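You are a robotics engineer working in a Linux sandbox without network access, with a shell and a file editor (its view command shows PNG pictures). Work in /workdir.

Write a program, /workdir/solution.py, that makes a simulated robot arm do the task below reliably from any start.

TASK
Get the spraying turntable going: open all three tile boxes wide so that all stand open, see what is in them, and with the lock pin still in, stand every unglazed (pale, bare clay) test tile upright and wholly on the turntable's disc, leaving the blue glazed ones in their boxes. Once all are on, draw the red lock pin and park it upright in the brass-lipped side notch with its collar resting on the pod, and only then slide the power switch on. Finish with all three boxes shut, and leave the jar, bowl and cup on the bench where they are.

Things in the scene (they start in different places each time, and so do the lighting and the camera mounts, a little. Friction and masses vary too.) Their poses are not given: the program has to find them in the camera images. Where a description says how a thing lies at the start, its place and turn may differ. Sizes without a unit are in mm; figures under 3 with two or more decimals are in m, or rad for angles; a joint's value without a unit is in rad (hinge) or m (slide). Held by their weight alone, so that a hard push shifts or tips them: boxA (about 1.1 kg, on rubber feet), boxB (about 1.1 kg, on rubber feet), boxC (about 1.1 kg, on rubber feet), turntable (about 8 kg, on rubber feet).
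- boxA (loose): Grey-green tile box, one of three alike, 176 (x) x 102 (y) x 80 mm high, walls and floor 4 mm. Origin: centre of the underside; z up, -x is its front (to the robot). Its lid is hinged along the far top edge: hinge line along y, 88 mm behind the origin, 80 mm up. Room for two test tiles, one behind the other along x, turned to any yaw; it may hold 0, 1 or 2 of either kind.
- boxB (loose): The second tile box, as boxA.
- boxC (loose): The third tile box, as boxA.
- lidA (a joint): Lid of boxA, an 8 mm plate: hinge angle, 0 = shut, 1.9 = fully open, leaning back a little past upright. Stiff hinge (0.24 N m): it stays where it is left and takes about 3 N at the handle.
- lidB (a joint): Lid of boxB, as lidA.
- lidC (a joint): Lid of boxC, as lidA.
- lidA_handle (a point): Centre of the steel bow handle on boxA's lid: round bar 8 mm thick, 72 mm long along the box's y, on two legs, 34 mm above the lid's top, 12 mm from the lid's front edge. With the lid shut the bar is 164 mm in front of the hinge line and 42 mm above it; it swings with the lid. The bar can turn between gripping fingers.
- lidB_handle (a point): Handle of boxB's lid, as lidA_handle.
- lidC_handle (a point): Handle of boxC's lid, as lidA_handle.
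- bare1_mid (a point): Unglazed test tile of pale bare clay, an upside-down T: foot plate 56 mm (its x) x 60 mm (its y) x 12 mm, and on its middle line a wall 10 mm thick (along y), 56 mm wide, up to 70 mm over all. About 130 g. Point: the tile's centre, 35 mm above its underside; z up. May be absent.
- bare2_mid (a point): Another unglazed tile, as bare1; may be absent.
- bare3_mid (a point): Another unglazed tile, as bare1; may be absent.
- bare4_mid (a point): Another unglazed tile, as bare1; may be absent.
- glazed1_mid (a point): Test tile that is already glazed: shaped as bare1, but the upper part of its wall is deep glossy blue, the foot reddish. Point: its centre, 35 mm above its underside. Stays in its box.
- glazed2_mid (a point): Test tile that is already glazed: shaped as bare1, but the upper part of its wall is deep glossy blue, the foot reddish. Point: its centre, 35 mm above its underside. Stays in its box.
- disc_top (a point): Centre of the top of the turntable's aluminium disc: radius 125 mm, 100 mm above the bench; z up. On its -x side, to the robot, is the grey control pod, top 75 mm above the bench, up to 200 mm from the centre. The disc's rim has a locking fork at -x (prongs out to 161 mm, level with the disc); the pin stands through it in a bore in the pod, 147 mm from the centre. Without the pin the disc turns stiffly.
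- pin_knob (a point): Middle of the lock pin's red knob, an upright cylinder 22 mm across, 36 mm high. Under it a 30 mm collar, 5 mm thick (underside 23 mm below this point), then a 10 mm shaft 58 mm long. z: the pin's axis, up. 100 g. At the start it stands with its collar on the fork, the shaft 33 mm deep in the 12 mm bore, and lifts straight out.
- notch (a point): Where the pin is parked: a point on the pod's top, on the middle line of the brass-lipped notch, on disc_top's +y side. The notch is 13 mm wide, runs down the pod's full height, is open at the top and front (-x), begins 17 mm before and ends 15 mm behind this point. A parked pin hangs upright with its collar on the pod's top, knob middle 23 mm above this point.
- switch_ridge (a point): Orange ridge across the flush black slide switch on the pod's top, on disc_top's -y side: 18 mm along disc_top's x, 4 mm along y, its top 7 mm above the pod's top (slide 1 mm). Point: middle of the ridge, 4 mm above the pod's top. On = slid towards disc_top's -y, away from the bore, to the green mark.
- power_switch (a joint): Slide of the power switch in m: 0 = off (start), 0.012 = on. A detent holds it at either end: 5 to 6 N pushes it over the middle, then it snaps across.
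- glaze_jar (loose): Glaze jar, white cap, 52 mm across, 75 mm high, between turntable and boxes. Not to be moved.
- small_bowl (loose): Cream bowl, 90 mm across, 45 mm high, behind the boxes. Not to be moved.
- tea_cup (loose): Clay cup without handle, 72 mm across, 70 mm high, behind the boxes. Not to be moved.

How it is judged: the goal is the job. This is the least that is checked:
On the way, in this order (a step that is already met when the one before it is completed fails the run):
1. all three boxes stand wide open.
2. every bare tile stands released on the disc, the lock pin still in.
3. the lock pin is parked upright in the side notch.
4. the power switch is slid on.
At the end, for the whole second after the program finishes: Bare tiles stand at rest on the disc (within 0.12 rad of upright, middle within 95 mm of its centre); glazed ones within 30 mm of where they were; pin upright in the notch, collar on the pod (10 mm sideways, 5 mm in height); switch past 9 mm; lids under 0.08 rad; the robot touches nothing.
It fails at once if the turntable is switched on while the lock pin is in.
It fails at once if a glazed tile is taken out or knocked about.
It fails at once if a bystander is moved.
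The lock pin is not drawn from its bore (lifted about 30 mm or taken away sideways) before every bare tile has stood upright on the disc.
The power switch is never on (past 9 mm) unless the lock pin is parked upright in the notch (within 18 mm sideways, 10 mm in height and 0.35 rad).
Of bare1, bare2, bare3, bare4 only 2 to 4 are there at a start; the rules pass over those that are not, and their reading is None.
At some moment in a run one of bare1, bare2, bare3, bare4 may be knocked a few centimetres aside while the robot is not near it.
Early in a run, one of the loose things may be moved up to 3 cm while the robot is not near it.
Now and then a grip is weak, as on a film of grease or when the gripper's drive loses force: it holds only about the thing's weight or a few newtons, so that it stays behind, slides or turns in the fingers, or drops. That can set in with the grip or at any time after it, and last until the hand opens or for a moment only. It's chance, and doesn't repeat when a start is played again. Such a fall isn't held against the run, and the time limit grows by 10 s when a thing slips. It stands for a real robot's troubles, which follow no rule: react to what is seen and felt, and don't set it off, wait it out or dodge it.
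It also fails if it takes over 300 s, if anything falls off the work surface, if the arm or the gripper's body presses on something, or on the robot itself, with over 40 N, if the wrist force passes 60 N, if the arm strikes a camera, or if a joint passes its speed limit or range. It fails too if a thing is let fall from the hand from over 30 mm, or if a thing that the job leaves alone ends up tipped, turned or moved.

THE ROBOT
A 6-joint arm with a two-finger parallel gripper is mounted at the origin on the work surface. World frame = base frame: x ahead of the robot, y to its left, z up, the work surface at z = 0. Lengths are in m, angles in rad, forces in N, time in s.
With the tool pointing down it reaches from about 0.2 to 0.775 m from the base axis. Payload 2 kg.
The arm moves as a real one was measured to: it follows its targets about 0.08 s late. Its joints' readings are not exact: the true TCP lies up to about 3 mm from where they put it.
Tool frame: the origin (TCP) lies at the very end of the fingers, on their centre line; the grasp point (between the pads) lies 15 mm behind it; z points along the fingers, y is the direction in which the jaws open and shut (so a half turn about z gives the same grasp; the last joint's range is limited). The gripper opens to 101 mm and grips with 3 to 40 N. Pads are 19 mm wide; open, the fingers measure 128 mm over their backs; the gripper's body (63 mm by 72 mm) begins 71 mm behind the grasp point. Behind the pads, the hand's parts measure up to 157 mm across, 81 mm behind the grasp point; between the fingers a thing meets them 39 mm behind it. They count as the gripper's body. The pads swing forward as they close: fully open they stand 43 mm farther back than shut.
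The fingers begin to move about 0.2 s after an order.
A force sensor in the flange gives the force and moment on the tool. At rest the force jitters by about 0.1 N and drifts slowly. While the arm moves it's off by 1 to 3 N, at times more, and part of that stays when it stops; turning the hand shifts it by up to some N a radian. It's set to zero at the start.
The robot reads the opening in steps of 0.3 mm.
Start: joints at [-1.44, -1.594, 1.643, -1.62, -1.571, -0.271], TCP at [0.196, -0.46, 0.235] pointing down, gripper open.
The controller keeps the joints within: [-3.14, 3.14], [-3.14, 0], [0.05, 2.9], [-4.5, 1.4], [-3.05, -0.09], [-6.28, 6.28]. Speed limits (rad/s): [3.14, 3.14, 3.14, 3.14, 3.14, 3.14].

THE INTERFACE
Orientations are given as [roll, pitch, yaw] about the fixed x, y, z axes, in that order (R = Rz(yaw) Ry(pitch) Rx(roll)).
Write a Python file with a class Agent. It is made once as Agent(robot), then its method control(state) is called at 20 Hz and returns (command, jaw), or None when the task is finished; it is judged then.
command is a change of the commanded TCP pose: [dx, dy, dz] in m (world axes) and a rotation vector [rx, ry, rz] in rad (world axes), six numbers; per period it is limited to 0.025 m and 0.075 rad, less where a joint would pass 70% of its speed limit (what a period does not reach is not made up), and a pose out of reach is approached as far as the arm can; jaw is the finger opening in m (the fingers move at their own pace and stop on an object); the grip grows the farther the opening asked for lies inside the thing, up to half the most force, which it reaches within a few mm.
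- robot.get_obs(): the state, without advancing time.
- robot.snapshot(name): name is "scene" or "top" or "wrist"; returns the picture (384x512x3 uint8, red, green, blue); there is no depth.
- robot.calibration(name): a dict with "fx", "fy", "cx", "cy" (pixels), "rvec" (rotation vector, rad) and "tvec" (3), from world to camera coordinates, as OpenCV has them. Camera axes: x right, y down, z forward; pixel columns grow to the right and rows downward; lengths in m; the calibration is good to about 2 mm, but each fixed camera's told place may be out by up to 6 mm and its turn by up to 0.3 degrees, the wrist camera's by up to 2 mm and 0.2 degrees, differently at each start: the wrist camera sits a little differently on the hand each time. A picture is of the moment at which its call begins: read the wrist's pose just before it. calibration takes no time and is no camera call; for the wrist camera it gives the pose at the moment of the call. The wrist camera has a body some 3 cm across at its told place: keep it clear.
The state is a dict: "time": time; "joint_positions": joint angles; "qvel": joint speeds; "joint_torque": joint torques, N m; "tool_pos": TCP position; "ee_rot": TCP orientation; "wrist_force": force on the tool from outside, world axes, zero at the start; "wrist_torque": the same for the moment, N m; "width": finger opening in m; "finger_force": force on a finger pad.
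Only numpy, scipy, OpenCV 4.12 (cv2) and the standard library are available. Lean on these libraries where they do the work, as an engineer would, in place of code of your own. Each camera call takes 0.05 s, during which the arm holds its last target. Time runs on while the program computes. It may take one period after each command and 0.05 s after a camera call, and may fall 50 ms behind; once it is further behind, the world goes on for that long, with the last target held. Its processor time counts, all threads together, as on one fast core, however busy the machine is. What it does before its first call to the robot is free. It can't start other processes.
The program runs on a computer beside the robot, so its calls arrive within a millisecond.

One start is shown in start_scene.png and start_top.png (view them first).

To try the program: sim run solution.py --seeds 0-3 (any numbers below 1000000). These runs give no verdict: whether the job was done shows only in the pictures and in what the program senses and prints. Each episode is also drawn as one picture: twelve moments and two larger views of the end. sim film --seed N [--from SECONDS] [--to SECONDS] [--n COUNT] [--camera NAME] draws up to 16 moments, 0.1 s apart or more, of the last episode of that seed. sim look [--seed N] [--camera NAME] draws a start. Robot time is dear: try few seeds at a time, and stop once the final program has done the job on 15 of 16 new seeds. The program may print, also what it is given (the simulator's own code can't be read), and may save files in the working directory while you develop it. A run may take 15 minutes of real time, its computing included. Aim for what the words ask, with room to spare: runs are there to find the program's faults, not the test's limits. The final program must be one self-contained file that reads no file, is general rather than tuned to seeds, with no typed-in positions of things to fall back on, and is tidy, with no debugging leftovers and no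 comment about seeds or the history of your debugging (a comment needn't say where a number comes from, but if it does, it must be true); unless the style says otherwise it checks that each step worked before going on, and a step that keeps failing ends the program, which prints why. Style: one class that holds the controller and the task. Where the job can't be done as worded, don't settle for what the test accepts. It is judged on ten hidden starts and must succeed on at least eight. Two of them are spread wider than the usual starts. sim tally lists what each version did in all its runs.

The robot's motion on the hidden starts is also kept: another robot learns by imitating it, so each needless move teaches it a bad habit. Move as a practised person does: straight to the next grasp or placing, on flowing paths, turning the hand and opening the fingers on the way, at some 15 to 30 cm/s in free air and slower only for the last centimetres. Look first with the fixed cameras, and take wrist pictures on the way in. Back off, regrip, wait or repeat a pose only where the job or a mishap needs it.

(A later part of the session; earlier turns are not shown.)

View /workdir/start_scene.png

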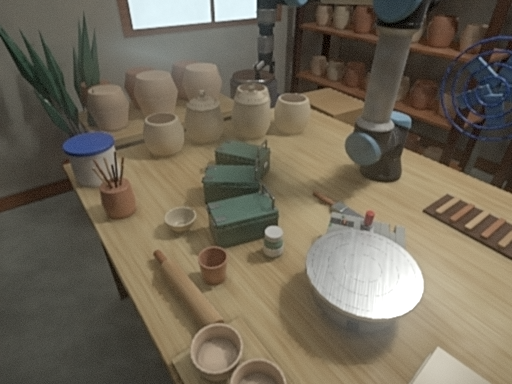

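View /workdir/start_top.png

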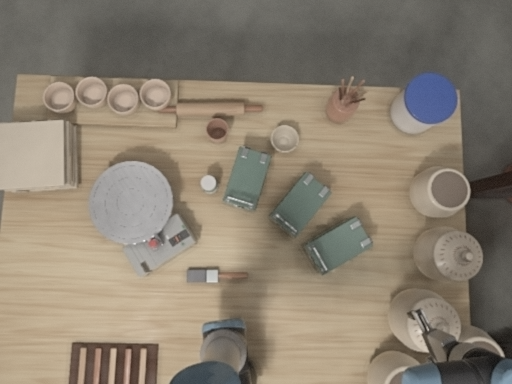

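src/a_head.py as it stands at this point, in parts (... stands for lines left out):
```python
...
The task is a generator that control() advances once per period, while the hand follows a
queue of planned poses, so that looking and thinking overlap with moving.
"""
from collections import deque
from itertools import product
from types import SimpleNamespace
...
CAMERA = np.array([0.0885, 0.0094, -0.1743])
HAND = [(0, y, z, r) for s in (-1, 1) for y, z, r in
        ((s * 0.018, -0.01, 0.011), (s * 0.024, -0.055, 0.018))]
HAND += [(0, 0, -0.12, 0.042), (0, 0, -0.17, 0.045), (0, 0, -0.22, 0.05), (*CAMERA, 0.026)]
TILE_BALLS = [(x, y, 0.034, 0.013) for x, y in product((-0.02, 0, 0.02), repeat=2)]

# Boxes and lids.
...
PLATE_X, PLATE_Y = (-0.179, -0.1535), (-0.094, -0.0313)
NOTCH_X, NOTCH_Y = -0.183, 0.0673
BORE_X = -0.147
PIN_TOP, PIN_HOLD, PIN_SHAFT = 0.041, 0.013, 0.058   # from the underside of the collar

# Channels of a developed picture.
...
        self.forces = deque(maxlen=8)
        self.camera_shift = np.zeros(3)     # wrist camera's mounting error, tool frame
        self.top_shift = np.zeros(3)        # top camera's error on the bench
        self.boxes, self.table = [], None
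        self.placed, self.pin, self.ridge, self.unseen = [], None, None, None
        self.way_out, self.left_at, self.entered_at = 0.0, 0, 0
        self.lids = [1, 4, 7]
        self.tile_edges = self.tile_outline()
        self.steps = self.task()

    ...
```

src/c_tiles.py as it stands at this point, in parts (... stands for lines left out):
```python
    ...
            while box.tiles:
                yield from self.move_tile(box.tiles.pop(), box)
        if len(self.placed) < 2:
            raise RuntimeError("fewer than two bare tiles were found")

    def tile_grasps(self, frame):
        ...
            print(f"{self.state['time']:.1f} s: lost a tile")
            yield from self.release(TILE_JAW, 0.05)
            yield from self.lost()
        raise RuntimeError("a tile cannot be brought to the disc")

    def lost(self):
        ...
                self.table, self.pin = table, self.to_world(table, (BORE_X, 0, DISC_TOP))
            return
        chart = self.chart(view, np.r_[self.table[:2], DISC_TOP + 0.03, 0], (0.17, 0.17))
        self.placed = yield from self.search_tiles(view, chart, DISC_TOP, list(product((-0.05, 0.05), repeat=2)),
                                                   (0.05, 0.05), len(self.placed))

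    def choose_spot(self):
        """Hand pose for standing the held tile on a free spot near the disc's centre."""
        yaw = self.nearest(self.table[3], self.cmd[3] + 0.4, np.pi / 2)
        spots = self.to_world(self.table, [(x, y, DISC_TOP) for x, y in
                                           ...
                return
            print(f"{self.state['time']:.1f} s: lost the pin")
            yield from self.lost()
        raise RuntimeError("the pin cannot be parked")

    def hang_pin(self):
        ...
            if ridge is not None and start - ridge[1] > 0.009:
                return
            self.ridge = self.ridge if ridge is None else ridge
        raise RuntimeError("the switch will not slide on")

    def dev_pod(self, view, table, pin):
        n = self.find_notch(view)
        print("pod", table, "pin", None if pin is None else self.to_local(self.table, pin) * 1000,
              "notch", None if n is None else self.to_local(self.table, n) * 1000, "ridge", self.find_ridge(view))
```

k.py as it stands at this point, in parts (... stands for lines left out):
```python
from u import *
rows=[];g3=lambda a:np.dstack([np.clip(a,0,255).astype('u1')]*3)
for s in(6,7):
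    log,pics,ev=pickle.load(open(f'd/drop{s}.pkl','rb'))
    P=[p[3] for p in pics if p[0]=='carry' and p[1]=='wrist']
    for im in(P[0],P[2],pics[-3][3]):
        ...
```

```bash
cd /workdir; python3 - <<'E'
from ed import *
import re
F='a_head.py'
p='src/'+F;s=open(p).read()
s=re.sub(r'TILE_TOP, TILE_HOLD.*?\n}\n','''TILE_TOP, TILE_HOLD, TILE_PITCH = 0.070, 0.044, 0.074
TILE_CORNERS = np.array([c + h * signs for c, h in TILE for signs in product((-1, 1), repeat=3)])
TILE_FOUND = 0.45                      # least score of a tile that is really there

# The ways a tile can rest: its axes and origin in its frame (a fallen tile's top points along
# +x), and the grasp from above: fingertips' place, opening and the thickness held.
Posture = namedtuple("Posture", "axes origin tips opening thickness")
UPRIGHT = Posture(np.eye(3), (0, 0, 0), (0, 0, TILE_HOLD), 0.026, 0.010)
ON_END = Posture(Rotation.from_euler("y", np.pi / 2).as_matrix(), (-0.03, 0, 0.028),
                 (0.01, 0, 0.031), 0.026, 0.010)
LEANING = Posture(Rotation.from_euler("zy", (np.pi / 2, 1.978)).as_matrix(), (-0.025, 0, 0.0323),
                  (-0.003, 0, 0.001), 0.068, 0.056)
''',s,flags=re.S)
s=s.replace("import deque","import deque, namedtuple")
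s=s.replace('''HAND += [(0, 0, -0.12, 0.042), (0, 0, -0.17, 0.045), (0, 0, -0.22, 0.05), (*CAMERA, 0.026)]''','''HAND += [(0, 0, -0.12, 0.042), (0, 0, -0.17, 0.045), (0, 0, -0.22, 0.05), (*CAMERA, 0.026)]
WEAK = 5.0                             # pad force below which a grip has gone weak''')
s=s.replace('''PIN_TOP, PIN_HOLD, PIN_SHAFT = 0.041, 0.013, 0.058   # from the underside of the collar''','''NOTCH_BACK = NOTCH_X + 0.015
PIN_TOP, PIN_KNOB, PIN_HOLD, PIN_SHAFT = 0.041, 0.023, 0.013, 0.058   # from the collar's underside''')
s=s.replace('''        self.boxes, self.table = [], None
        self.placed, self.pin, self.ridge, self.unseen = [], None, None, None
        self.way_out, self.left_at, self.entered_at = 0.0, 0, 0
        self.lids = [1, 4, 7]
''','''        self.way_out = 0.0                  # how far to draw back before the fingers are free
        self.left_at = self.entered_at = 0  # periods still queued at the two corners of a journey
        self.boxes = []
        self.just_opened = None             # box to look into while leaving it
        self.table = None                   # frame of the turntable
        self.pin = None                     # underside of the collar, while the pin stands
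        self.ridge = None                   # the switch's ridge in the turntable's frame
        self.placed = []                    # tiles on the disc
        self.bare_bench = None              # rows of x, y and the radius that is free round them
''')
open(p,'w').write(s)

F='f_vision.py'
repdef(F,'find_notch','')
rep(F,'''        frame = np.r_[self.to_world(found, -middle), found[3]]''','''        frame = np.r_[self.to_world(found, -middle)[:2], 0, found[3]]''')
rep(F,'''        tilt, lift = POSTURES[posture]
''','')
rep(F,"self.yawed(yaw) @ tilt, place + self.yawed(yaw) @ lift","self.yawed(yaw) @ posture.axes, place + self.yawed(yaw) @ posture.origin")
repdef(F,'chart','''
    def chart(self, view, frame, half, opening=None):
        """Maps of edges and tile colour on a level plane.

        Within a box's opening both kinds of tile count; in the open only bare clay does, which
        is as red as the bench but less yellow.
        """
        step = max(0.001, 0.7 * np.linalg.norm(view.eye - frame[:3]) / view.focal[0])
        flat = self.flatten(view, frame, half, step)
        red, blue = -flat[..., GREEN], flat[..., BLUE]
        if opening is None:
            shades = np.minimum(red / 0.09, (0.26 - red) / 0.05)
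            colour = np.minimum(shades, (blue - self.wood(view, BLUE) - 0.005) / 0.03)
        else:
            x, y = self.grid(half, step)
            flat[..., SEEN] *= (abs(x) < opening[0]) & (abs(y) < opening[1])
            colour = np.maximum(red / 0.11, blue / 0.2)
        colour = np.where(flat[..., SEEN] > 0.9, np.clip(colour, 0, 1), 0.3).astype(np.float32)
        return SimpleNamespace(frame=frame, step=step, colour=colour, edges=self.edge_maps(flat, 1.2))
''')
repdef(F,'search_tiles','''
    def search_tiles(self, view, chart, floor, centres, half, count, posture=UPRIGHT, allowed=None):
        """Up to `count` tiles on a floor, within `half` of the chart's centres; best first."""
        yaws = np.arange(0, np.pi if posture is UPRIGHT else 2 * np.pi, np.pi / 18)
        shifts = np.dstack([*self.grid(half, 0.003), 0 * self.grid(half, 0.003)[0]])
        peaks = []
        for centre in centres:
            place = np.r_[centre, floor - chart.frame[2]]
            valid = True if allowed is None else allowed(self.to_world(chart.frame, place + shifts))
            if not np.any(valid):
                continue
            scores = self.score_tiles(view, chart, posture, place, yaws, half, 0.003)
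            best = scores.max(0) * valid
            for _ in range(min(count, 2)):
                row, column = np.unravel_index(best.argmax(), best.shape)
                shift = shifts[row, column]
                peaks.append((best[row, column], place + shift, yaws[scores[:, row, column].argmax()]))
                best[np.linalg.norm(shifts - shift, axis=-1) < 0.05] = 0
            yield
        tiles = []
        xs, ys = self.grid((0.004, 0.004), 0.001)
        for score, place, yaw in sorted(peaks, key=lambda peak: -peak[0]):
            centre = self.to_world(chart.frame, place)
            if score < 0.3 or len(tiles) == count:
                break
            if all(np.linalg.norm(centre - tile.frame[:3]) > 0.05 for tile in tiles):
                fine = yaw + np.linspace(-0.15, 0.15, 7)
                scores = self.score_tiles(view, chart, posture, place, fine, (0.004, 0.004), 0.001)
                k, row, column = np.unravel_index(scores.argmax(), scores.shape)
                centre = self.to_world(chart.frame, place + [xs[row, column], ys[row, column], 0])
                tiles.append(SimpleNamespace(frame=np.r_[centre, chart.frame[3] + fine[k]],
                                             score=scores.max(), posture=posture, box=None))
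        return sorted((t for t in tiles if t.score > TILE_FOUND), key=lambda t: -t.score)
''')
repdef(F,'tiles_in_box','''
    def box_chart(self, view, box):
        return self.chart(view, box.frame + [0, 0, BOX_TOP, 0], BOX_HALF + 0.005, BOX_HALF - 0.004)

    def bare_in_box(self, view, box):
        """The bare tiles that stand in an open box."""
        self.track_box(view, box)
        yield
        tiles = yield from self.search_tiles(view, self.box_chart(view, box), BOX_FLOOR,
                                             ((-0.03, 0), (0.03, 0)), (0.03, 0.021), 2)
        for tile in tiles:
            tile.box = box
        return [tile for tile in tiles if self.is_bare(view, tile)]

    def is_bare(self, view, tile):
        """Whether the top of a tile's wall is free of blue glaze."""
        top = np.linspace((-0.022, 0, TILE_TOP - 0.002), (0.022, 0, TILE_TOP - 0.002), 9)
        top = self.to_world(tile.frame, top @ tile.posture.axes.T + tile.posture.origin)
        return np.median(self.sample(view, top[None])[..., BLUE]) < 0.05

    def floor_at(self, points):
        """Height of the surface under points: the disc, the pod or the bench."""
        x, y, _ = np.moveaxis(self.to_local(self.table, points), -1, 0)
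        pod = (x > POD_X[0]) & (x < POD_X[1]) & (y > POD_Y[0]) & (y < POD_Y[1])
        return np.where(np.hypot(x, y) < DISC_RADIUS, DISC_TOP, np.where(pod, POD_TOP, 0.0))

    def find_stray(self, view, near, span, postures=(UPRIGHT, ON_END, LEANING)):
        """The best bare tile within span of a point that is none of the known ones, or None."""
        known = [t.frame[:2] for t in self.placed + [t for box in self.boxes for t in box.tiles or []]]

        def free(points, floor):
            valid = self.floor_at(points) == floor
            for xy in known:
                valid &= np.linalg.norm(points[..., :2] - xy, axis=-1) > 0.04
            return valid

        def outside(points, floor):
            valid = free(points, floor)
            for box in self.boxes:
                valid &= (np.abs(self.to_local(box.frame, points)[..., :2]) > BOX_HALF + 0.01).any(-1)
            return valid

        found = []
        parts = int(np.ceil(span / 0.05))
        centres = list(product((np.arange(parts) * 2 + 1 - parts) * span / parts, repeat=2))
        chart = self.chart(view, np.r_[near[:2], 0.05, 0], (span + 0.1, span + 0.1))
        for floor, posture in product((0.0, POD_TOP, DISC_TOP), postures):
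            found += yield from self.search_tiles(view, chart, floor, centres, (span / parts,) * 2, 1,
                                                  posture, lambda points: outside(points, floor))
        for box in self.boxes:
            if (np.abs(self.to_local(box.frame, np.r_[near[:2], 0])[:2]) < BOX_HALF + span).all():
                chart = self.box_chart(view, box)
                for posture in postures:
                    for tile in (yield from self.search_tiles(
                            view, chart, BOX_FLOOR, ((-0.03, 0), (0.03, 0)), (0.03, 0.024), 2, posture,
                            lambda points: free(points, 0.0))):
                        tile.box = box
                        found.append(tile)
        glazed = [t.frame[:2] for t in found if not self.is_bare(view, t)]
        found = [t for t in found if all(np.linalg.norm(t.frame[:2] - xy) > 0.035 for xy in glazed)]
        return max(found, key=lambda tile: tile.score, default=None)

    def find_fallen_pin(self, view):
        """Frame of a lying pin (middle of its knob, +x towards the knob's end), or None."""
        red = (view.image[..., GREEN] < -0.4) & (view.image[..., BLUE] > -0.15) & (view.image[..., SEEN] > 0)
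        _, _, stats, centres = cv2.connectedComponentsWithStats(red.astype(np.uint8))
        if len(stats) < 2:
            return None
        blob = 1 + stats[1:, cv2.CC_STAT_AREA].argmax()
        ray = np.r_[(centres[blob] - view.centre) / view.focal, 1] @ view.rot
        for floor in (DISC_TOP, POD_TOP, 0.0):
            depth = (floor + 0.012 - view.eye[2]) / ray[2]
            knob = view.eye + depth * ray
            if self.floor_at(knob) == floor:
                break
        if stats[blob, cv2.CC_STAT_AREA] * (depth / view.focal[0]) ** 2 < 5e-4:
            return None
        edges = self.edge_maps(self.flatten(view, np.r_[knob, 0], (0.09, 0.09), 0.001), 1.0)
        sides = np.array([(x, s * y, 0) for s in (-1, 1) for y, xs in
                          ((0.011, np.linspace(-0.014, 0.014, 8)), (0.005, np.linspace(-0.075, -0.028, 16)))
                          for x in xs])
        yaws, scores = np.arange(0, 2 * np.pi, 0.02), []
        for yaw in yaws:
            u, v, _ = np.round(sides @ self.yawed(yaw).T / 0.001 + 90).astype(int).T
            scores.append(edges[self.direction_bin(self.yawed(yaw)[:2, 0]), v, u].mean())
        return np.r_[knob, yaws[np.argmax(scores)]] if max(scores) > 0.35 else None

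    def find_bare_bench(self, view):
        """Points of bare bench within easy reach, each with the radius that is free round it."""
        origin, half, step = np.array([0.3, 0, 0, 0]), (0.3, 0.66), 0.005
        flat = self.flatten(view, origin, half, step)
        off = np.abs(flat[..., :SEEN] - [self.wood(view, channel) for channel in range(SEEN)])
        bare = (off < [0.06, 0.13, 0.07]).all(-1)
        radius = cv2.distanceTransform(bare.astype(np.uint8), cv2.DIST_L2, 5) * step
        x, y = self.grid(half, step)
        spots = np.dstack([x + origin[0], y, radius])[::3, ::3].reshape(-1, 3)
        reach = np.hypot(spots[:, 0], spots[:, 1])
        return spots[(spots[:, 2] > 0.048) & (reach > 0.27) & (reach < 0.56)]
''')
rep(F,'''    def hand_mask(''','''    @staticmethod
    def wood(view, channel):
        """The bench's value in a channel: the median over the picture's yellowish parts."""
        pixels = view.image[::4, ::4]
        bench = (pixels[..., GREEN] < -0.04) & (pixels[..., BLUE] < -0.08) & (pixels[..., SEEN] > 0)
        return float(np.median(pixels[..., channel][bench])) if bench.any() else 0.0

    def hand_mask(''')
rep(F,"np.median(view.image[96:288, 64:448, GREEN])","self.wood(view, GREEN)")
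rep(F,"np.percentile(view.image[:200, :, GREEN], 30)","self.wood(view, GREEN)")
rep(F,"np.median(flat[..., GREEN]) + 0.16","self.wood(view, GREEN) + 0.16")
rep(F,"Centre of the disc in the top picture","Centre of the disc in a fixed camera's picture")

F='e_motion.py'
rep(F,'''    def clearance(self, poses, blocks, load=()):
        """Least gap between the blocks and the hand, camera and load (as balls) over the poses."""
        balls = np.array([*HAND, *load])
''','''    def clearance(self, poses, balls, blocks):
        """For each pose, the least gap between the blocks and balls fixed to the hand."""
        poses, balls = np.array(poses), np.array(balls)
''')
rep(F,"- balls[:, 3]).min()","- balls[:, 3]).min(1)")
rep(F,'''            gap = self.clearance(np.array([goal, self.backed(goal, height)]), [b[self.lids] for b in blocks])
            return abs(goal[3] - self.cmd[3]) + 400 * max(0, min(0.012, gap + 1) - gap)
''','''            gap = self.clearance([goal, self.backed(goal, height)], HAND[-1:], blocks).min()
            return abs(goal[3] - self.cmd[3]) + 400 * max(0, 0.015 - gap)
''')
rep(F,"self.clearance(path[min(first, last):max(first, last) + 1], blocks, load)","self.clearance(path[min(first, last):max(first, last) + 1], [*HAND, *load], blocks).min()")
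repdef(F,'gripped','''
    def gripped(self, thickness):
        """Wait for the fingers to close; whether they hold something that thick firmly."""
        for _ in range(18):
            width = self.state["width"]
            yield
            steady = width - self.state["width"] < 0.001 and not self.queue
            if steady and self.state["finger_force"] > WEAK and abs(width - thickness) < 0.004:
                return True
        return False

    def carry(self, remaining):
        """Follow the queue while the grip stays firm; False once it has gone weak or empty."""
        weak = 0
        while len(self.queue) > remaining:
            weak = weak + 1 if self.state["finger_force"] < WEAK or self.state["width"] < 0.004 else 0
            if weak == 2:
                return False
            yield
        return True

    def lowering(self, goal, speed=BRISK):
        """Legs that bring a load down to a goal and on, gently, until it should touch."""
        return [(self.raised(goal, 0.02), speed, 0.008), (self.raised(goal, 0.001), SLOW, 0.002),
                (self.raised(goal, -0.01), 1.5 * CREEP, 0)]

    def look_at(self, point):
        """Go and take a wrist picture of a point from above everything."""
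        azimuth = np.arctan2(point[1], point[0])
        yaw = self.nearest(self.cmd[3], azimuth - np.pi)
        yaw = np.clip(yaw, azimuth - 1.5 * np.pi, azimuth - 0.5 * np.pi)
        pose = np.r_[point[:2] - 0.04 * np.array([np.cos(yaw), np.sin(yaw)]), 0.275, yaw, 0, 0]
        self.travel([pose], 0.0, lambda goal: [])
        yield from self.follow()
        return self.look("wrist")
''')
E
cat > src/b_task.py <<'E'
    # ------------------------------------------------------------------ the job

    def task(self):
        self.calibrate_wrist(self.look("wrist"))
        self.survey_bench()
        for box in self.boxes:
            yield from self.move_lid(box, opening=True)
            self.just_opened = box
        yield from self.load_disc()
        yield from self.start_turntable()
        for box in reversed(self.boxes):
            yield from self.move_lid(box, opening=False)
        yield from self.finish()

    def report(self, mishap):
        print(f"{self.state['time']:.1f} s: {mishap}")

    def survey_bench(self):
        for _ in range(TRIES):
            view = self.look("top")
            frames, self.table = self.find_boxes(view), self.find_turntable(view)
            if len(frames) == 3 and self.table is not None:
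                self.boxes = [SimpleNamespace(frame=frame, first_seen=frame, angle=0.0, lean=0.0,
                                              wide=LID_OPEN, tiles=None) for frame in frames]
                self.pin = self.to_world(self.table, (BORE_X, 0, DISC_TOP))
                self.bare_bench = self.find_bare_bench(view)
                return
        raise RuntimeError("the top camera does not show three boxes and the turntable")

    def finish(self):
        """Draw back from the last lid, and put right any tile that has been knocked since."""
        for _ in range(TRIES):
            self.plan((self.backed(self.cmd, self.way_out), BRISK, 0))
            self.way_out = 0.0
            yield from self.follow(1)
            yield from self.survey_disc("top", all_in_view=True)
            if not any(tile.astray for tile in self.placed):
                return
            yield from self.tidy_disc()
            self.plan((self.backed(self.cmd, self.way_out), BRISK, 0))
            yield from self.follow()
            return

    # ------------------------------------------------------------------ lids

    def lid_pose(self, box, angle):
        """Hand pose that holds the handle's bar; the hand leans back as the lid rises."""
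        axes, hinge = self.lid_axes(box.frame, angle)
        yaw = self.nearest(box.frame[3], np.arctan2(box.frame[1], box.frame[0])) - np.pi / 2
        return self.backed(np.r_[hinge + axes @ BAR, yaw, -box.lean * angle / box.wide, 0], -BAR_DEPTH)

    def choose_swing(self, box):
        """The widest lid angle, and most finger room beside the lid, that the arm can reach."""
        for lean in np.arange(0.2, -0.4, -0.025):
            box.lean, box.wide = lean, LID_OPEN + min(lean, 0)
            if self.reach(self.backed(self.lid_pose(box, box.wide), 0.065)) < MAX_REACH:
                return

    def sight_lid(self, box):
        """Update a box's frame and lid angle from a wrist picture; False if it is not seen."""
        view = self.look("wrist")
        frame = self.find_shut_box(view, box.frame) if box.angle == 0 else None
        if frame is not None:
            box.frame = frame
            return True
        if box.angle > 1.5:
            self.track_box(view, box)
        yield
        angle = self.find_lid_angle(view, box.frame)
        if angle is None:
            return False
        if abs(angle - box.angle) > 0.04:
            box.angle = max(angle, 0.0)
        return True

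    def swing_lid(self, box, opening, rest):
        """Take the held handle round the hinge, giving way to radial force; False if it slips.

        Shutting goes on until the lid is felt to rest on its box.
        """
        sign, stop = (1, box.wide) if opening else (-1, -0.07)
        rate, give = 0.0, 0.0
        while sign * (stop - box.angle) > 1e-6:
            force = self.forces[-1] - rest
            if self.state["finger_force"] < 2:
                self.halt()
                return False
            if not opening and box.angle < 0.15 and force[2] > 7:
                box.angle = 0.0
                return True
            radial = self.lid_axes(box.frame, box.angle)[0] @ BAR / np.linalg.norm(BAR)
            strain = force @ radial - np.clip(force @ radial, -2.5, 2.5)
            give = np.clip(give + 5e-5 * strain, -0.01, 0.01)
            ahead = max(stop - box.angle if opening else box.angle - 0.035, 0)
            rate = min(rate + 3 * PERIOD, 1.15, np.sqrt(5 * ahead + 0.12 ** 2))
            box.angle += sign * min(rate * PERIOD, abs(stop - box.angle))
            self.queue.append(self.lid_pose(box, box.angle) + np.r_[give * radial, 0, 0, 0])
            yield
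        return opening

    def move_lid(self, box, opening):
        """Take a lid's handle, swing the lid open or shut and let go."""
        for attempt in range(TRIES):
            self.choose_swing(box)
            self.approach([self.lid_pose(box, box.angle)], 0.075 if box.angle > 1.2 else 0.115, 0.04)
            yield from self.follow(self.left_at)
            self.jaw = 0.019 if box.angle > 0.5 else 0.028
            yield from self.look_in_passing(self.entered_at + 4)
            yield from self.follow(self.entered_at - 2)
            if not (yield from self.sight_lid(box)):
                self.report("a lid is not where it was expected")
                yield from self.follow()
                continue
            self.choose_swing(box)
            self.jaw = 0.019 if box.angle > 0.5 else 0.028
            done = yield from self.reach_in(self.lid_pose(box, box.angle), 0.035, BAR_GRIP)
            rest = np.mean(list(self.forces)[-3:], axis=0)
            done = done and (yield from self.gripped(0.007))
            done = done and (yield from self.swing_lid(box, opening, rest))
            box.angle = max(box.angle, 0.0)
            yield from self.release(0.018, 0.065 if box.angle > 1.2 else 0.045)
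            if done:
                return
            self.report("lost hold of a lid's handle")
        raise RuntimeError(f"a lid will not {'open' if opening else 'shut'}")

    def look_in_passing(self, remaining):
        """Look into the box that has just been opened, as the camera passes over it."""
        box, self.just_opened = self.just_opened, None
        if box is None:
            return
        while len(self.queue) > remaining:
            x, y, _ = self.to_local(box.frame, self.cmd[:3] + self.axes(self.cmd) @ CAMERA)
            if x < 0.1 or y > -0.01:
                break
            yield
        yield from self.look_into(box, self.look("wrist"))

    def look_into(self, box, view):
        """Note the bare tiles in an open box, if the picture shows all of it."""
        tiles = yield from self.bare_in_box(view, box)
        if self.flatten(view, box.frame + [0, 0, BOX_TOP, 0], (0.07, 0.035), 0.005)[..., SEEN].mean() > 0.93:
            box.tiles = tiles

E
cat > src/c_tiles.py <<'E'
    # ------------------------------------------------------------------ tiles

    def load_disc(self):
        last = self.boxes[-1]
        self.approach([np.r_[self.to_world(last.frame, (-0.02, 0, 0.15)), self.cmd[3] - 0.5, 0, 0]], 0.1, 0.05)
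        yield from self.follow(self.left_at)
        yield from self.look_in_passing(0)
        self.top_shift = np.median([box.first_seen[:3] - box.frame[:3] for box in self.boxes], axis=0)
        for box in reversed(self.boxes):
            if box.tiles is None:
                yield from self.look_into(box, (yield from self.look_at(box.frame)))
            if box.tiles is None:
                raise RuntimeError("cannot see into a box")
            while box.tiles:
                yield from self.move_tile(box.tiles.pop())
                yield from self.tidy_disc()
        if len(self.placed) < 2:
            raise RuntimeError("fewer than two bare tiles were found")

    def tidy_disc(self):
        """Stand again the tiles that are no longer well on the disc."""
        for tile in [tile for tile in self.placed if tile.astray]:
            self.report("a tile is no longer well on the disc")
            self.placed = [other for other in self.placed if other is not tile]
            yield from self.move_tile(tile)

    def well_on_disc(self, tile):
        return (tile.posture is UPRIGHT and tile.frame[2] == DISC_TOP
                and np.linalg.norm(tile.frame[:2] - self.table[:2]) < 0.08)

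    def survey_disc(self, camera, all_in_view=False):
        """Check the turntable and the tiles on it with a fixed camera, and mark those astray."""
        view = self.look(camera)
        centre = self.find_disc(view, self.table)
        if centre is None:
            return
        shift = np.r_[centre - self.table[:2], 0]
        if camera == "top" and (not self.placed or np.linalg.norm(shift) > 0.015):
            self.table, self.pin = self.table + np.r_[shift, 0], self.pin + shift
        else:
            view.eye -= shift
        if not self.placed:
            return
        yield
        chart = self.chart(view, np.r_[self.table[:2], DISC_TOP + 0.03, 0], (0.2, 0.2), (0.2, 0.2))
        seen = yield from self.search_tiles(
            view, chart, DISC_TOP, list(product((-0.06, 0.06), repeat=2)), (0.06, 0.06), len(self.placed),
            allowed=lambda points: self.floor_at(points) == DISC_TOP)

        def distance(a, b):
            return np.linalg.norm(a.frame[:2] - b.frame[:2])

        moved = [t for t in seen if all(distance(t, tile) > 0.014 for tile in self.placed)]
        for tile in self.placed:
            if all(distance(t, tile) > 0.014 for t in seen):
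                if moved:
                    moved.sort(key=lambda t: distance(t, tile))
                    tile.frame = moved.pop(0).frame
                    tile.astray = not self.well_on_disc(tile)
                elif all_in_view:
                    tile.astray = True

    def tile_grasps(self, tile):
        """Hand poses that hold a tile: either way round if it stands, else camera to its top."""
        azimuth = np.arctan2(tile.frame[1], tile.frame[0])
        turns = (0, np.pi) if tile.posture is UPRIGHT else (0,)
        return [np.r_[self.to_world(tile.frame, tile.posture.tips),
                      self.nearest(tile.frame[3] + turn, azimuth - 0.9 * np.pi), 0, 0] for turn in turns]

    def sight_tile(self, tile):
        """The tile as the wrist camera now sees it, or None."""
        view = self.look("wrist")
        if tile.box is None or tile.posture is not UPRIGHT:
            return (yield from self.find_stray(view, tile.frame, 0.045, (tile.posture,)))
        seen = yield from self.bare_in_box(view, tile.box)
        seen.sort(key=lambda t: np.linalg.norm(t.frame[:2] - tile.frame[:2]))
        if len(seen) > len(tile.box.tiles):
            tile.box.tiles = seen[1:]
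        return seen[0] if seen else None

    def seek_tile(self, near):
        """Search round a point for a tile that has gone astray."""
        for shift in ((0, 0), (-0.09, 0), (0, 0.1), (0, -0.1), (0.09, 0)):
            point = near[:2] + shift
            tile = yield from self.find_stray((yield from self.look_at(point)), point, 0.1)
            if tile is not None:
                return tile
        raise RuntimeError("a tile that went astray cannot be found")

    def move_tile(self, tile):
        """Bring a tile to the disc from wherever and however it is."""
        for _ in range(2 * TRIES):
            grasp = self.approach(self.tile_grasps(tile), 0.15 if tile.frame[2] < POD_TOP else 0.1, 0.07)
            yield from self.follow(self.left_at)
            self.jaw = tile.posture.opening
            yield from self.follow(self.entered_at)
            expected, tile = tile, (yield from self.sight_tile(tile))
            if tile is None:
                self.report("a tile is not where it was expected")
                tile = yield from self.seek_tile(expected.frame)
                continue
            if self.well_on_disc(tile):
                tile.astray = False
                self.placed.append(tile)
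                return
            grasps = self.tile_grasps(tile)
            grasp[:4] = *grasps[0][:3], self.nearest(grasps[0][3], grasp[3], 2 * np.pi / len(grasps))
            if self.clearance([grasp], HAND[-1:], self.obstacles())[0] < -0.005:
                raise RuntimeError("there is no room for the hand at a tile")
            held = yield from self.reach_in(grasp, 0.05, tile.posture.thickness - 0.01)
            if held and tile.posture is UPRIGHT and tile.frame[2] < POD_TOP:
                yield from self.follow()
                yield from self.survey_disc("top")
            held = held and (yield from self.gripped(tile.posture.thickness))
            if not held:
                self.report("no firm hold on a tile")
                yield from self.release(tile.posture.opening, 0.06)
                continue
            self.way_out = max(0.04, 0.124 - tile.frame[2])
            tile = yield from (self.set_down(tile) if tile.posture is UPRIGHT else self.stand_up(tile))
            if tile is None:
                return
        raise RuntimeError("a tile cannot be brought to the disc")

    def choose_spot(self):
        """Hand pose for standing the held tile on a free spot near the disc's centre."""
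        yaw = self.nearest(self.table[3], self.cmd[3] + 0.4, np.pi / 2)
        slots = self.to_world(self.table, [(x, y, DISC_TOP) for x, y in
                                           product((TILE_PITCH / 2, -TILE_PITCH / 2), repeat=2)])
        slots = sorted(slots, key=lambda p: -np.linalg.norm(p - self.cmd[:3]))
        x, y = (g.ravel() for g in self.grid((0.08, 0.08), 0.005))
        others = sorted((p for p in zip(x, y, 0 * x + DISC_TOP) if np.hypot(*p[:2]) < 0.076),
                        key=lambda p: np.hypot(*p[:2]))
        spots = np.vstack([slots, self.to_world(self.table, others)])
        gaps = np.full(len(spots), np.inf)
        for tile in self.placed:
            width = 0.03 * (1 + abs(np.cos(tile.frame[3] - yaw)) + abs(np.sin(tile.frame[3] - yaw)))
            apart = np.hstack([(spots - tile.frame[:3]) @ self.yawed(a)[:, :2] for a in (yaw, tile.frame[3])])
            gaps = np.minimum(gaps, np.abs(apart).max(1) - width)
        return np.r_[spots[np.minimum(gaps, 0.007).argmax()] + TILE_HOLD * UP, yaw, 0, 0]

    def set_down(self, tile):
        """Carry the held tile to the disc and stand it there. Returns it if that is not achieved."""
        source = self.cmd
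        spot = self.travel([self.choose_spot()], 0.055, self.lowering, TILE_BALLS)
        firm = yield from self.carry(self.entered_at)
        if not firm and self.state["width"] > 0.004:
            self.report("the grip on a tile has gone weak, putting it down")
            spot = self.nearest_rest(source, spot)
            self.plan((np.r_[spot[:2], max(self.cmd[2] - 0.01, spot[2] + 0.02), spot[3:]], FAST, 0.03),
                      *self.lowering(spot, FAST))
        while self.state["width"] > 0.004 and np.linalg.norm((self.cmd - spot)[:2]) > 0.003:
            yield
        if self.state["width"] > 0.004:
            yield from self.feel(-UP, 4)
        if self.state["width"] < 0.004:
            return (yield from self.dropped(tile, source))
        if self.cmd[2] > spot[2] + 0.045:
            self.report("the spot for a tile is taken")
            self.way_out = 0.03
            spot = self.travel([source], 0.124, self.lowering, TILE_BALLS)
            yield from self.follow(self.entered_at)
            yield from self.feel(-UP, 4)
        square = abs(self.cmd[2] - spot[2] + 0.003) < 0.008
        if spot is not source:
            tile = SimpleNamespace(frame=np.r_[spot[:2], self.floor_at(spot[:3]), spot[3]],
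                                   posture=UPRIGHT, box=None, astray=False)
        yield from self.release(0.022, 0.055)
        if not (square and self.well_on_disc(tile)):
            return tile
        self.placed.append(tile)
        return None

    def nearest_rest(self, *poses):
        """Of the given hand poses and the bare bench, the quickest place to stand the held tile."""
        bench = np.c_[self.bare_bench[:, :2], np.tile([TILE_HOLD, self.cmd[3], 0, 0], (len(self.bare_bench), 1))]
        ahead = self.cmd[:2] + 0.15 * self.velocity[:2]
        bench = bench[np.argsort(np.linalg.norm(bench[:, :2] - ahead, axis=1))[:40]]
        bench = bench[self.clearance(bench, [*HAND, (0, 0, 0.02, 0.045)], self.obstacles()) > 0]
        return min([*poses, *bench], key=lambda pose: np.linalg.norm(pose[:2] - ahead))

    def dropped(self, tile, source):
        """Stop, and find the tile that has just left the fingers."""
        self.report("dropped a tile")
        near = self.state["tool_pos"]
        self.halt()
        yield from self.release(UPRIGHT.opening, 0.04)
        if np.linalg.norm((near - source[:3])[:2]) < 0.015:
            return tile
        return (yield from self.seek_tile(near))

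    def stand_up(self, tile):
        """Lay the hand over so as to stand a fallen tile on the bare bench; returns the tile."""
        source, lean = self.cmd, 1.25
        corners = self.to_world(tile.frame, TILE_CORNERS @ tile.posture.axes.T + tile.posture.origin)
        corners = (corners - source[:3]) @ self.axes(source)
        height = -(corners @ self.axes([0, 0, 0, 0, 0, lean]).T)[:, 2].min()
        x, y, free = self.bare_bench.T
        yaws = np.arctan2(y, x) + np.arcsin(0.19 / np.hypot(x, y)) - np.pi / 2
        spots = np.c_[x, y, 0 * x + height, yaws, 0 * x, 0 * x + lean]
        gaps = self.clearance(spots, [*HAND, (0, 0, -0.33, 0.08), (0, 0, 0, 0.06)], self.obstacles())
        merit = np.minimum(np.minimum(gaps, free - 0.05), 0.04) - 0.3 * np.abs(np.hypot(x, y) - 0.48)
        spot = spots[np.where(gaps > 0.01, merit, -np.inf).argmax()]
        if not (gaps > 0.01).any():
            raise RuntimeError("there is no room to stand a fallen tile up")
        self.travel([np.r_[spot[:2], 0.16, spot[3], 0, 0]], 0.0,
                    lambda goal: [(self.raised(spot, 0.06), BRISK, 0.02), *self.lowering(spot, SLOW)],
                    [(0, 0, 0, 0.05)])
        while self.cmd[2] > spot[2] + 0.04 or np.linalg.norm((self.cmd - spot)[:2]) > 0.003:
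            if self.state["width"] < tile.posture.thickness - 0.005:
                return (yield from self.dropped(tile, source))
            yield
        yield from self.feel(-UP, 4)
        yield from self.release(tile.posture.opening, 0.0)
        yield from self.pause(0.3)
        clear = self.backed(self.cmd, 0.07)
        self.plan((clear, SLOW, 0.02), (np.r_[clear[:2], 0.2, clear[3], 0, 0], BRISK, 0))
        yield from self.follow(4)
        yaw = spot[3] + (np.pi / 2 if tile.posture is LEANING else 0)
        return SimpleNamespace(frame=np.r_[spot[:2], 0, yaw], posture=UPRIGHT, box=None)

    # ------------------------------------------------------------------ pin and switch

    def pod_pose(self, point):
        """Hand pose at a point of the turntable's frame: jaws across the notch, camera in front."""
        azimuth = np.arctan2(self.table[1], self.table[0])
        return np.r_[self.to_world(self.table, point), self.nearest(self.table[3], azimuth) - np.pi, 0, 0]

    def start_turntable(self):
        """Park the pin and, once it is seen to be parked, slide the switch on."""
        for _ in range(2 * TRIES):
            if self.pin is None:
                yield from self.fetch_fallen_pin()
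            elif self.pin[2] > POD_TOP:
                yield from self.draw_pin()
            elif (yield from self.slide_switch()):
                return
        raise RuntimeError("the switch will not slide on" if self.pin is not None and self.pin[2] == POD_TOP
                           else "the pin cannot be parked")

    def sight_pin(self, view):
        """Set the pin's place to the bore or the notch, wherever it stands, else to None."""
        for point in ((BORE_X, 0, DISC_TOP), (NOTCH_X, NOTCH_Y, POD_TOP)):
            self.pin = self.find_knob(view, self.to_world(self.table, point))
            if self.pin is not None:
                self.pin[2] = point[2]
                return

    def draw_pin(self):
        """Take the pin from its bore to the notch, if all the tiles are well on the disc."""
        self.approach([self.pod_pose((BORE_X, 0, DISC_TOP + PIN_HOLD))], 0.11, 0.045)
        yield from self.follow(self.left_at)
        self.jaw = 0.042
        yield from self.follow(self.entered_at - 1)
        view = self.look("wrist")
        table = self.find_pod(view, self.table)
        if table is None:
            self.report("the pod is not where it was expected")
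            yield from self.survey_disc("scene")
            return
        self.table = table
        yield
        self.sight_pin(view)
        if self.ridge is None:
            self.ridge = self.find_ridge(view)
        if self.pin is None or self.pin[2] == POD_TOP:
            return
        grasp = self.pod_pose(self.to_local(self.table, self.pin + PIN_HOLD * UP))
        held = yield from self.reach_in(grasp, 0.04, 0.01)
        if held:
            yield from self.follow()
            yield from self.survey_disc("scene")
        held = held and (yield from self.gripped(0.022))
        if held and not any(tile.astray for tile in self.placed):
            yield from self.hang_pin()
        yield from self.release(0.034, 0.05)
        yield from self.tidy_disc()

    def hang_pin(self):
        """Lift the held pin out and lower it into the notch, or back if the grip fails early."""
        grasp, seat = self.cmd, self.pod_pose((NOTCH_X, NOTCH_Y, POD_TOP + PIN_HOLD))
        legs = [(self.raised(grasp, 0.03), 0.7 * BRISK, 0.01), (self.raised(grasp, PIN_SHAFT + 0.019), BRISK, 0.018),
                (self.raised(seat, PIN_SHAFT + 0.037), BRISK, 0.02)]
        for side in (0, 0.002, -0.002, 0.004, -0.004):
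            seat = self.pod_pose((NOTCH_X, NOTCH_Y + side, POD_TOP + PIN_HOLD))
            self.plan(*legs, (self.raised(seat, PIN_SHAFT + 0.008), SLOW, 0.004),
                      (self.raised(seat, PIN_SHAFT - 0.002), 2 * CREEP, 0.003),
                      (self.raised(seat, 0.005), 0.7 * BRISK, 0.003), (self.raised(seat, -0.008), CREEP, 0))
            inside = sum(np.linalg.norm((pose - grasp)[:2]) > 0.001 for pose in self.queue)
            if not (yield from self.carry(inside + 1)):
                self.report("the grip on the pin has gone weak, putting it back")
                self.plan((self.raised(grasp, 0.005), BRISK, 0))
                yield from self.feel(-UP, 4)
                return
            while np.linalg.norm((self.cmd - seat)[:2]) > 0.001 and self.state["width"] > 0.014:
                yield
            if self.state["width"] > 0.014:
                yield from self.feel(-UP, 4)
            if self.state["width"] < 0.014:
                self.report("dropped the pin")
                self.pin = None
                self.halt()
                return
            if self.cmd[2] < seat[2] + 0.035:
                break
            self.report("the pin has met the notch's lip")
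            legs = [(self.raised(self.cmd, 0.006), SLOW, 0.002)]
        self.pin = seat[:3] - PIN_HOLD * UP
        self.pin[2] = POD_TOP

    def fetch_fallen_pin(self):
        """Find the dropped pin and, if it lies on its side, take it by the knob to the notch."""
        for point in ((-0.23, 0.04, 0), (-0.34, 0.04, 0), (-0.2, 0.17, 0), (-0.2, -0.1, 0), (-0.08, 0, 0)):
            view = yield from self.look_at(self.to_world(self.table, point))
            self.sight_pin(view)
            pin = self.find_fallen_pin(view)
            if self.pin is not None or pin is not None:
                break
        else:
            raise RuntimeError("the dropped pin cannot be found")
        if self.pin is not None:
            return
        self.jaw = 0.042
        self.approach([self.pin_grasp(pin)], 0.12, 0.1)
        yield from self.follow()
        pin = self.find_fallen_pin(self.look("wrist"))
        if pin is None:
            return
        grasp = self.pin_grasp(pin)
        grasp[3] = self.nearest(grasp[3], self.cmd[3])
        held = yield from self.reach_in(grasp, 0.04, 0.01)
        if held and (yield from self.gripped(0.022)):
            yield from self.pivot_pin((pin[:3] - grasp[:3]) @ self.axes(grasp), -grasp[5])
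        yield from self.release(0.036, 0.06)

    def pin_grasp(self, pin):
        """Hand pose at a lying pin's knob, leaning away from its shaft as far as there is room."""
        yaw = self.nearest(pin[3], np.arctan2(pin[1], pin[0]) - 0.9 * np.pi)
        for lean in (0.35, 0.2, 0.0):
            grasp = np.r_[pin[:3], yaw, 0, -lean]
            grasp = self.backed(grasp, -0.007 + 0.0095 * np.tan(lean))
            if self.clearance([grasp], HAND[4:], self.obstacles())[0] > 0.005 and self.reach(grasp) > 0.26:
                break
        return grasp

    def pivot_pin(self, knob, pitch):
        """Set the shaft's tip against the notch's back and turn the pin upright about it.

        The knob (given in the tool frame) turns between the pads; pitch is the shaft's slope
        when the fingers point down.
        """
        lean, length = 0.55, PIN_KNOB + PIN_SHAFT

        def pose(x, z):
            at = self.pod_pose((x, NOTCH_Y, z)) + np.r_[0, 0, 0, 0, 0, lean]
            return at - np.r_[self.axes(at) @ knob, 0, 0, 0]

        x, z = NOTCH_BACK - 0.005, max(POD_TOP - 0.025, POD_TOP + 0.035 - length * np.sin(pitch + lean))
        arc = [pose(x - length * np.cos(a), z + length * np.sin(a))
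               for a in np.linspace(pitch + lean, np.pi / 2, 8)]
        start = pose(x - length * np.cos(pitch + lean) - 0.04, z + length * np.sin(pitch + lean))
        seat = pose(x, POD_TOP + PIN_KNOB)
        self.way_out = 0.1
        self.travel([start], 0.04, lambda goal: [(goal, SLOW, 0.01), *((p, 0.5 * SLOW, 0.005) for p in arc),
                                                 *self.lowering(seat, 0.5 * SLOW)], [(-0.06, 0, 0.02, 0.025)])
        while np.linalg.norm((self.cmd - seat)[:2]) > 0.001 or self.cmd[2] > seat[2] + 0.02:
            if self.state["width"] < 0.014 or not self.queue:
                self.report("dropped the pin")
                self.halt()
                return
            yield
        yield from self.feel(-UP, 4)
        self.pin = self.to_world(self.table, (NOTCH_X, NOTCH_Y, POD_TOP))

    def slide_switch(self):
        """Feel for the slide beside its ridge and push it across; whether it is then seen on."""
        if self.ridge is None:
            raise RuntimeError("the switch has not been seen")
        x, y, _ = self.ridge
        beside = self.pod_pose((x, y + 0.02, POD_TOP))
        self.travel([beside], 0.08, lambda goal: [(self.raised(goal, 0.02), BRISK, 0.006),
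                                                  (self.raised(goal, 0.007), SLOW, 0.002),
                                                  (self.raised(goal, -0.004), CREEP, 0)])
        yield from self.follow(self.left_at + 3)
        self.jaw = 0.0
        yield from self.follow(self.entered_at)
        self.sight_pin(self.look("wrist"))
        if self.pin is None or self.pin[2] > POD_TOP:
            self.report("the pin is not in the notch")
            return False
        yield from self.feel(-UP, 3)
        push = self.yawed(self.table[3]) @ (0, -1, 0)
        clear = self.raised(self.cmd, 0.0015)
        self.plan((clear, 2 * CREEP, 0.001), (clear + np.r_[0.0165 * push, 0, 0, 0], 2 * CREEP, 0))
        self.forces.extend([self.forces[0]] * self.forces.maxlen)
        yield from self.feel(push, 12, remaining=1)
        self.plan((self.raised(self.cmd, 0.12), BRISK, 0))
        while self.state["tool_pos"][2] < clear[2] + 0.03:
            yield
        ridge = self.find_ridge(self.look("wrist"))
        return ridge is not None and y - ridge[1] > 0.009

E
cat > k.py <<'E'
from u import *
a=agent();N=types.SimpleNamespace;ns=a.ns;ims=[]
nm=lambda p:[k for k in('UPRIGHT','ON_END','LEANING') if ns[k] is p][0]
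for s in(6,7):
    log,pics,ev=pickle.load(open(f'd/drop{s}.pkl','rb'))
    for p in [p for p in pics if p[0]=='carry' and p[1]=='wrist']+[pics[-3]]:
        c=p[5];a.camera_shift=c['cam'];a.table=c['table'];a.placed=[];a.boxes=[N(frame=f,angle=g,tiles=[]) for f,g in c['boxes']]
        v=dev(a,p);im=cv2.resize(p[3],None,fx=1.3,fy=1.3)
        if p is pics[-3]: r=a.find_fallen_pin(v);print('pin',r);[cv2.circle(im,tuple((q*1.3).astype(int)),2,(0,255,0),-1) for q in ([] if r is None else a.project(v,a.to_world(r,np.array([[0,0,0],[-.05,0,0]]))))]
        else:
          for k in range(3):
            t=time.time();r=run(a.find_stray(v,p[4]['tool_pos'][:2]+.04*v.hand[:2,0],.1))
            print(s,None if r is None else (r.frame,round(float(r.score),2),nm(r.posture),r.box is not None),round(time.time()-t,2))
            if r is None: break
            P=a.to_world(r.frame,a.tile_edges[0]@r.posture.axes.T+r.posture.origin)
            for uv in a.project(v,P): cv2.circle(im,tuple(np.round(uv*1.3).astype(int)),1,[(255,0,0),(0,0,255),(0,255,0)][k],-1)
            a.placed.append(r)
        ims.append(im[:360])
mont(ims,3,'m.png')
E
python3 k.py
```

View /workdir/m.png

```text
6 (array([0.4859, 0.1859, 0.    , 1.7453]), 1.02, 'LEANING', False) 0.64
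6 (array([0.4829, 0.2329, 0.    , 5.3605]), 0.55, 'LEANING', False) 0.65
6 (array([0.4149, 0.2879, 0.075 , 2.4935]), 0.54, 'ON_END', False) 0.59
6 (array([0.5049, 0.1593, 0.    , 5.286 ]), 0.7, 'LEANING', False) 0.5
6 (array([0.4839, 0.1993, 0.    , 0.3491]), 0.66, 'UPRIGHT', False) 0.52
6 (array([0.4089, 0.2383, 0.075 , 5.3605]), 0.5, 'LEANING', False) 0.55
6 (array([0.5184, 0.1581, 0.    , 2.0699]), 0.69, 'UPRIGHT', False) 0.46
6 (array([0.4844, 0.1891, 0.    , 1.8199]), 0.79, 'LEANING', False) 0.46
6 (array([0.4465, 0.0374, 0.004 , 6.3852]), 0.5, 'LEANING', True) 0.39
6 (array([0.5188, 0.16  , 0.    , 1.9199]), 0.77, 'UPRIGHT', False) 0.37
6 (array([0.4858, 0.189 , 0.    , 1.8199]), 0.73, 'LEANING', False) 0.38
6 (array([0.5368, 0.016 , 0.    , 3.4161]), 0.78, 'LEANING', False) 0.38
pin [0.2159 0.3066 0.012  0.28  ]
7 (array([0.5626, 0.1141, 0.    , 2.0444]), 0.89, 'LEANING', False) 0.65
7 (array([ 0.4583, -0.0324,  0.004 ,  2.824 ]), 0.88, 'UPRIGHT', True) 0.74
7 (array([0.4336, 0.1741, 0.075 , 5.236 ]), 0.54, 'ON_END', False) 0.8
7 (array([0.5366, 0.2377, 0.1   , 5.136 ]), 0.52, 'LEANING', False) 0.58
7 None 0.58
7 (array([ 0.5351, -0.0041,  0.004 ,  0.156 ]), 0.8, 'LEANING', True) 0.48
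7 (array([0.5641, 0.081 , 0.    , 4.5379]), 0.58, 'ON_END', False) 0.47
7 (array([0.5151, 0.06  , 0.    , 3.3661]), 0.55, 'LEANING', False) 0.46
7 (array([ 0.5195, -0.0074,  0.004 ,  0.206 ]), 0.84, 'LEANING', True) 0.53
7 (array([ 0.4772, -0.0152,  0.004 ,  3.3476]), 0.62, 'LEANING', True) 0.51
7 (array([0.4419, 0.1242, 0.075 , 2.0199]), 0.57, 'LEANING', False) 0.5
pin [0.2832 0.2331 0.012  0.08  ]
```

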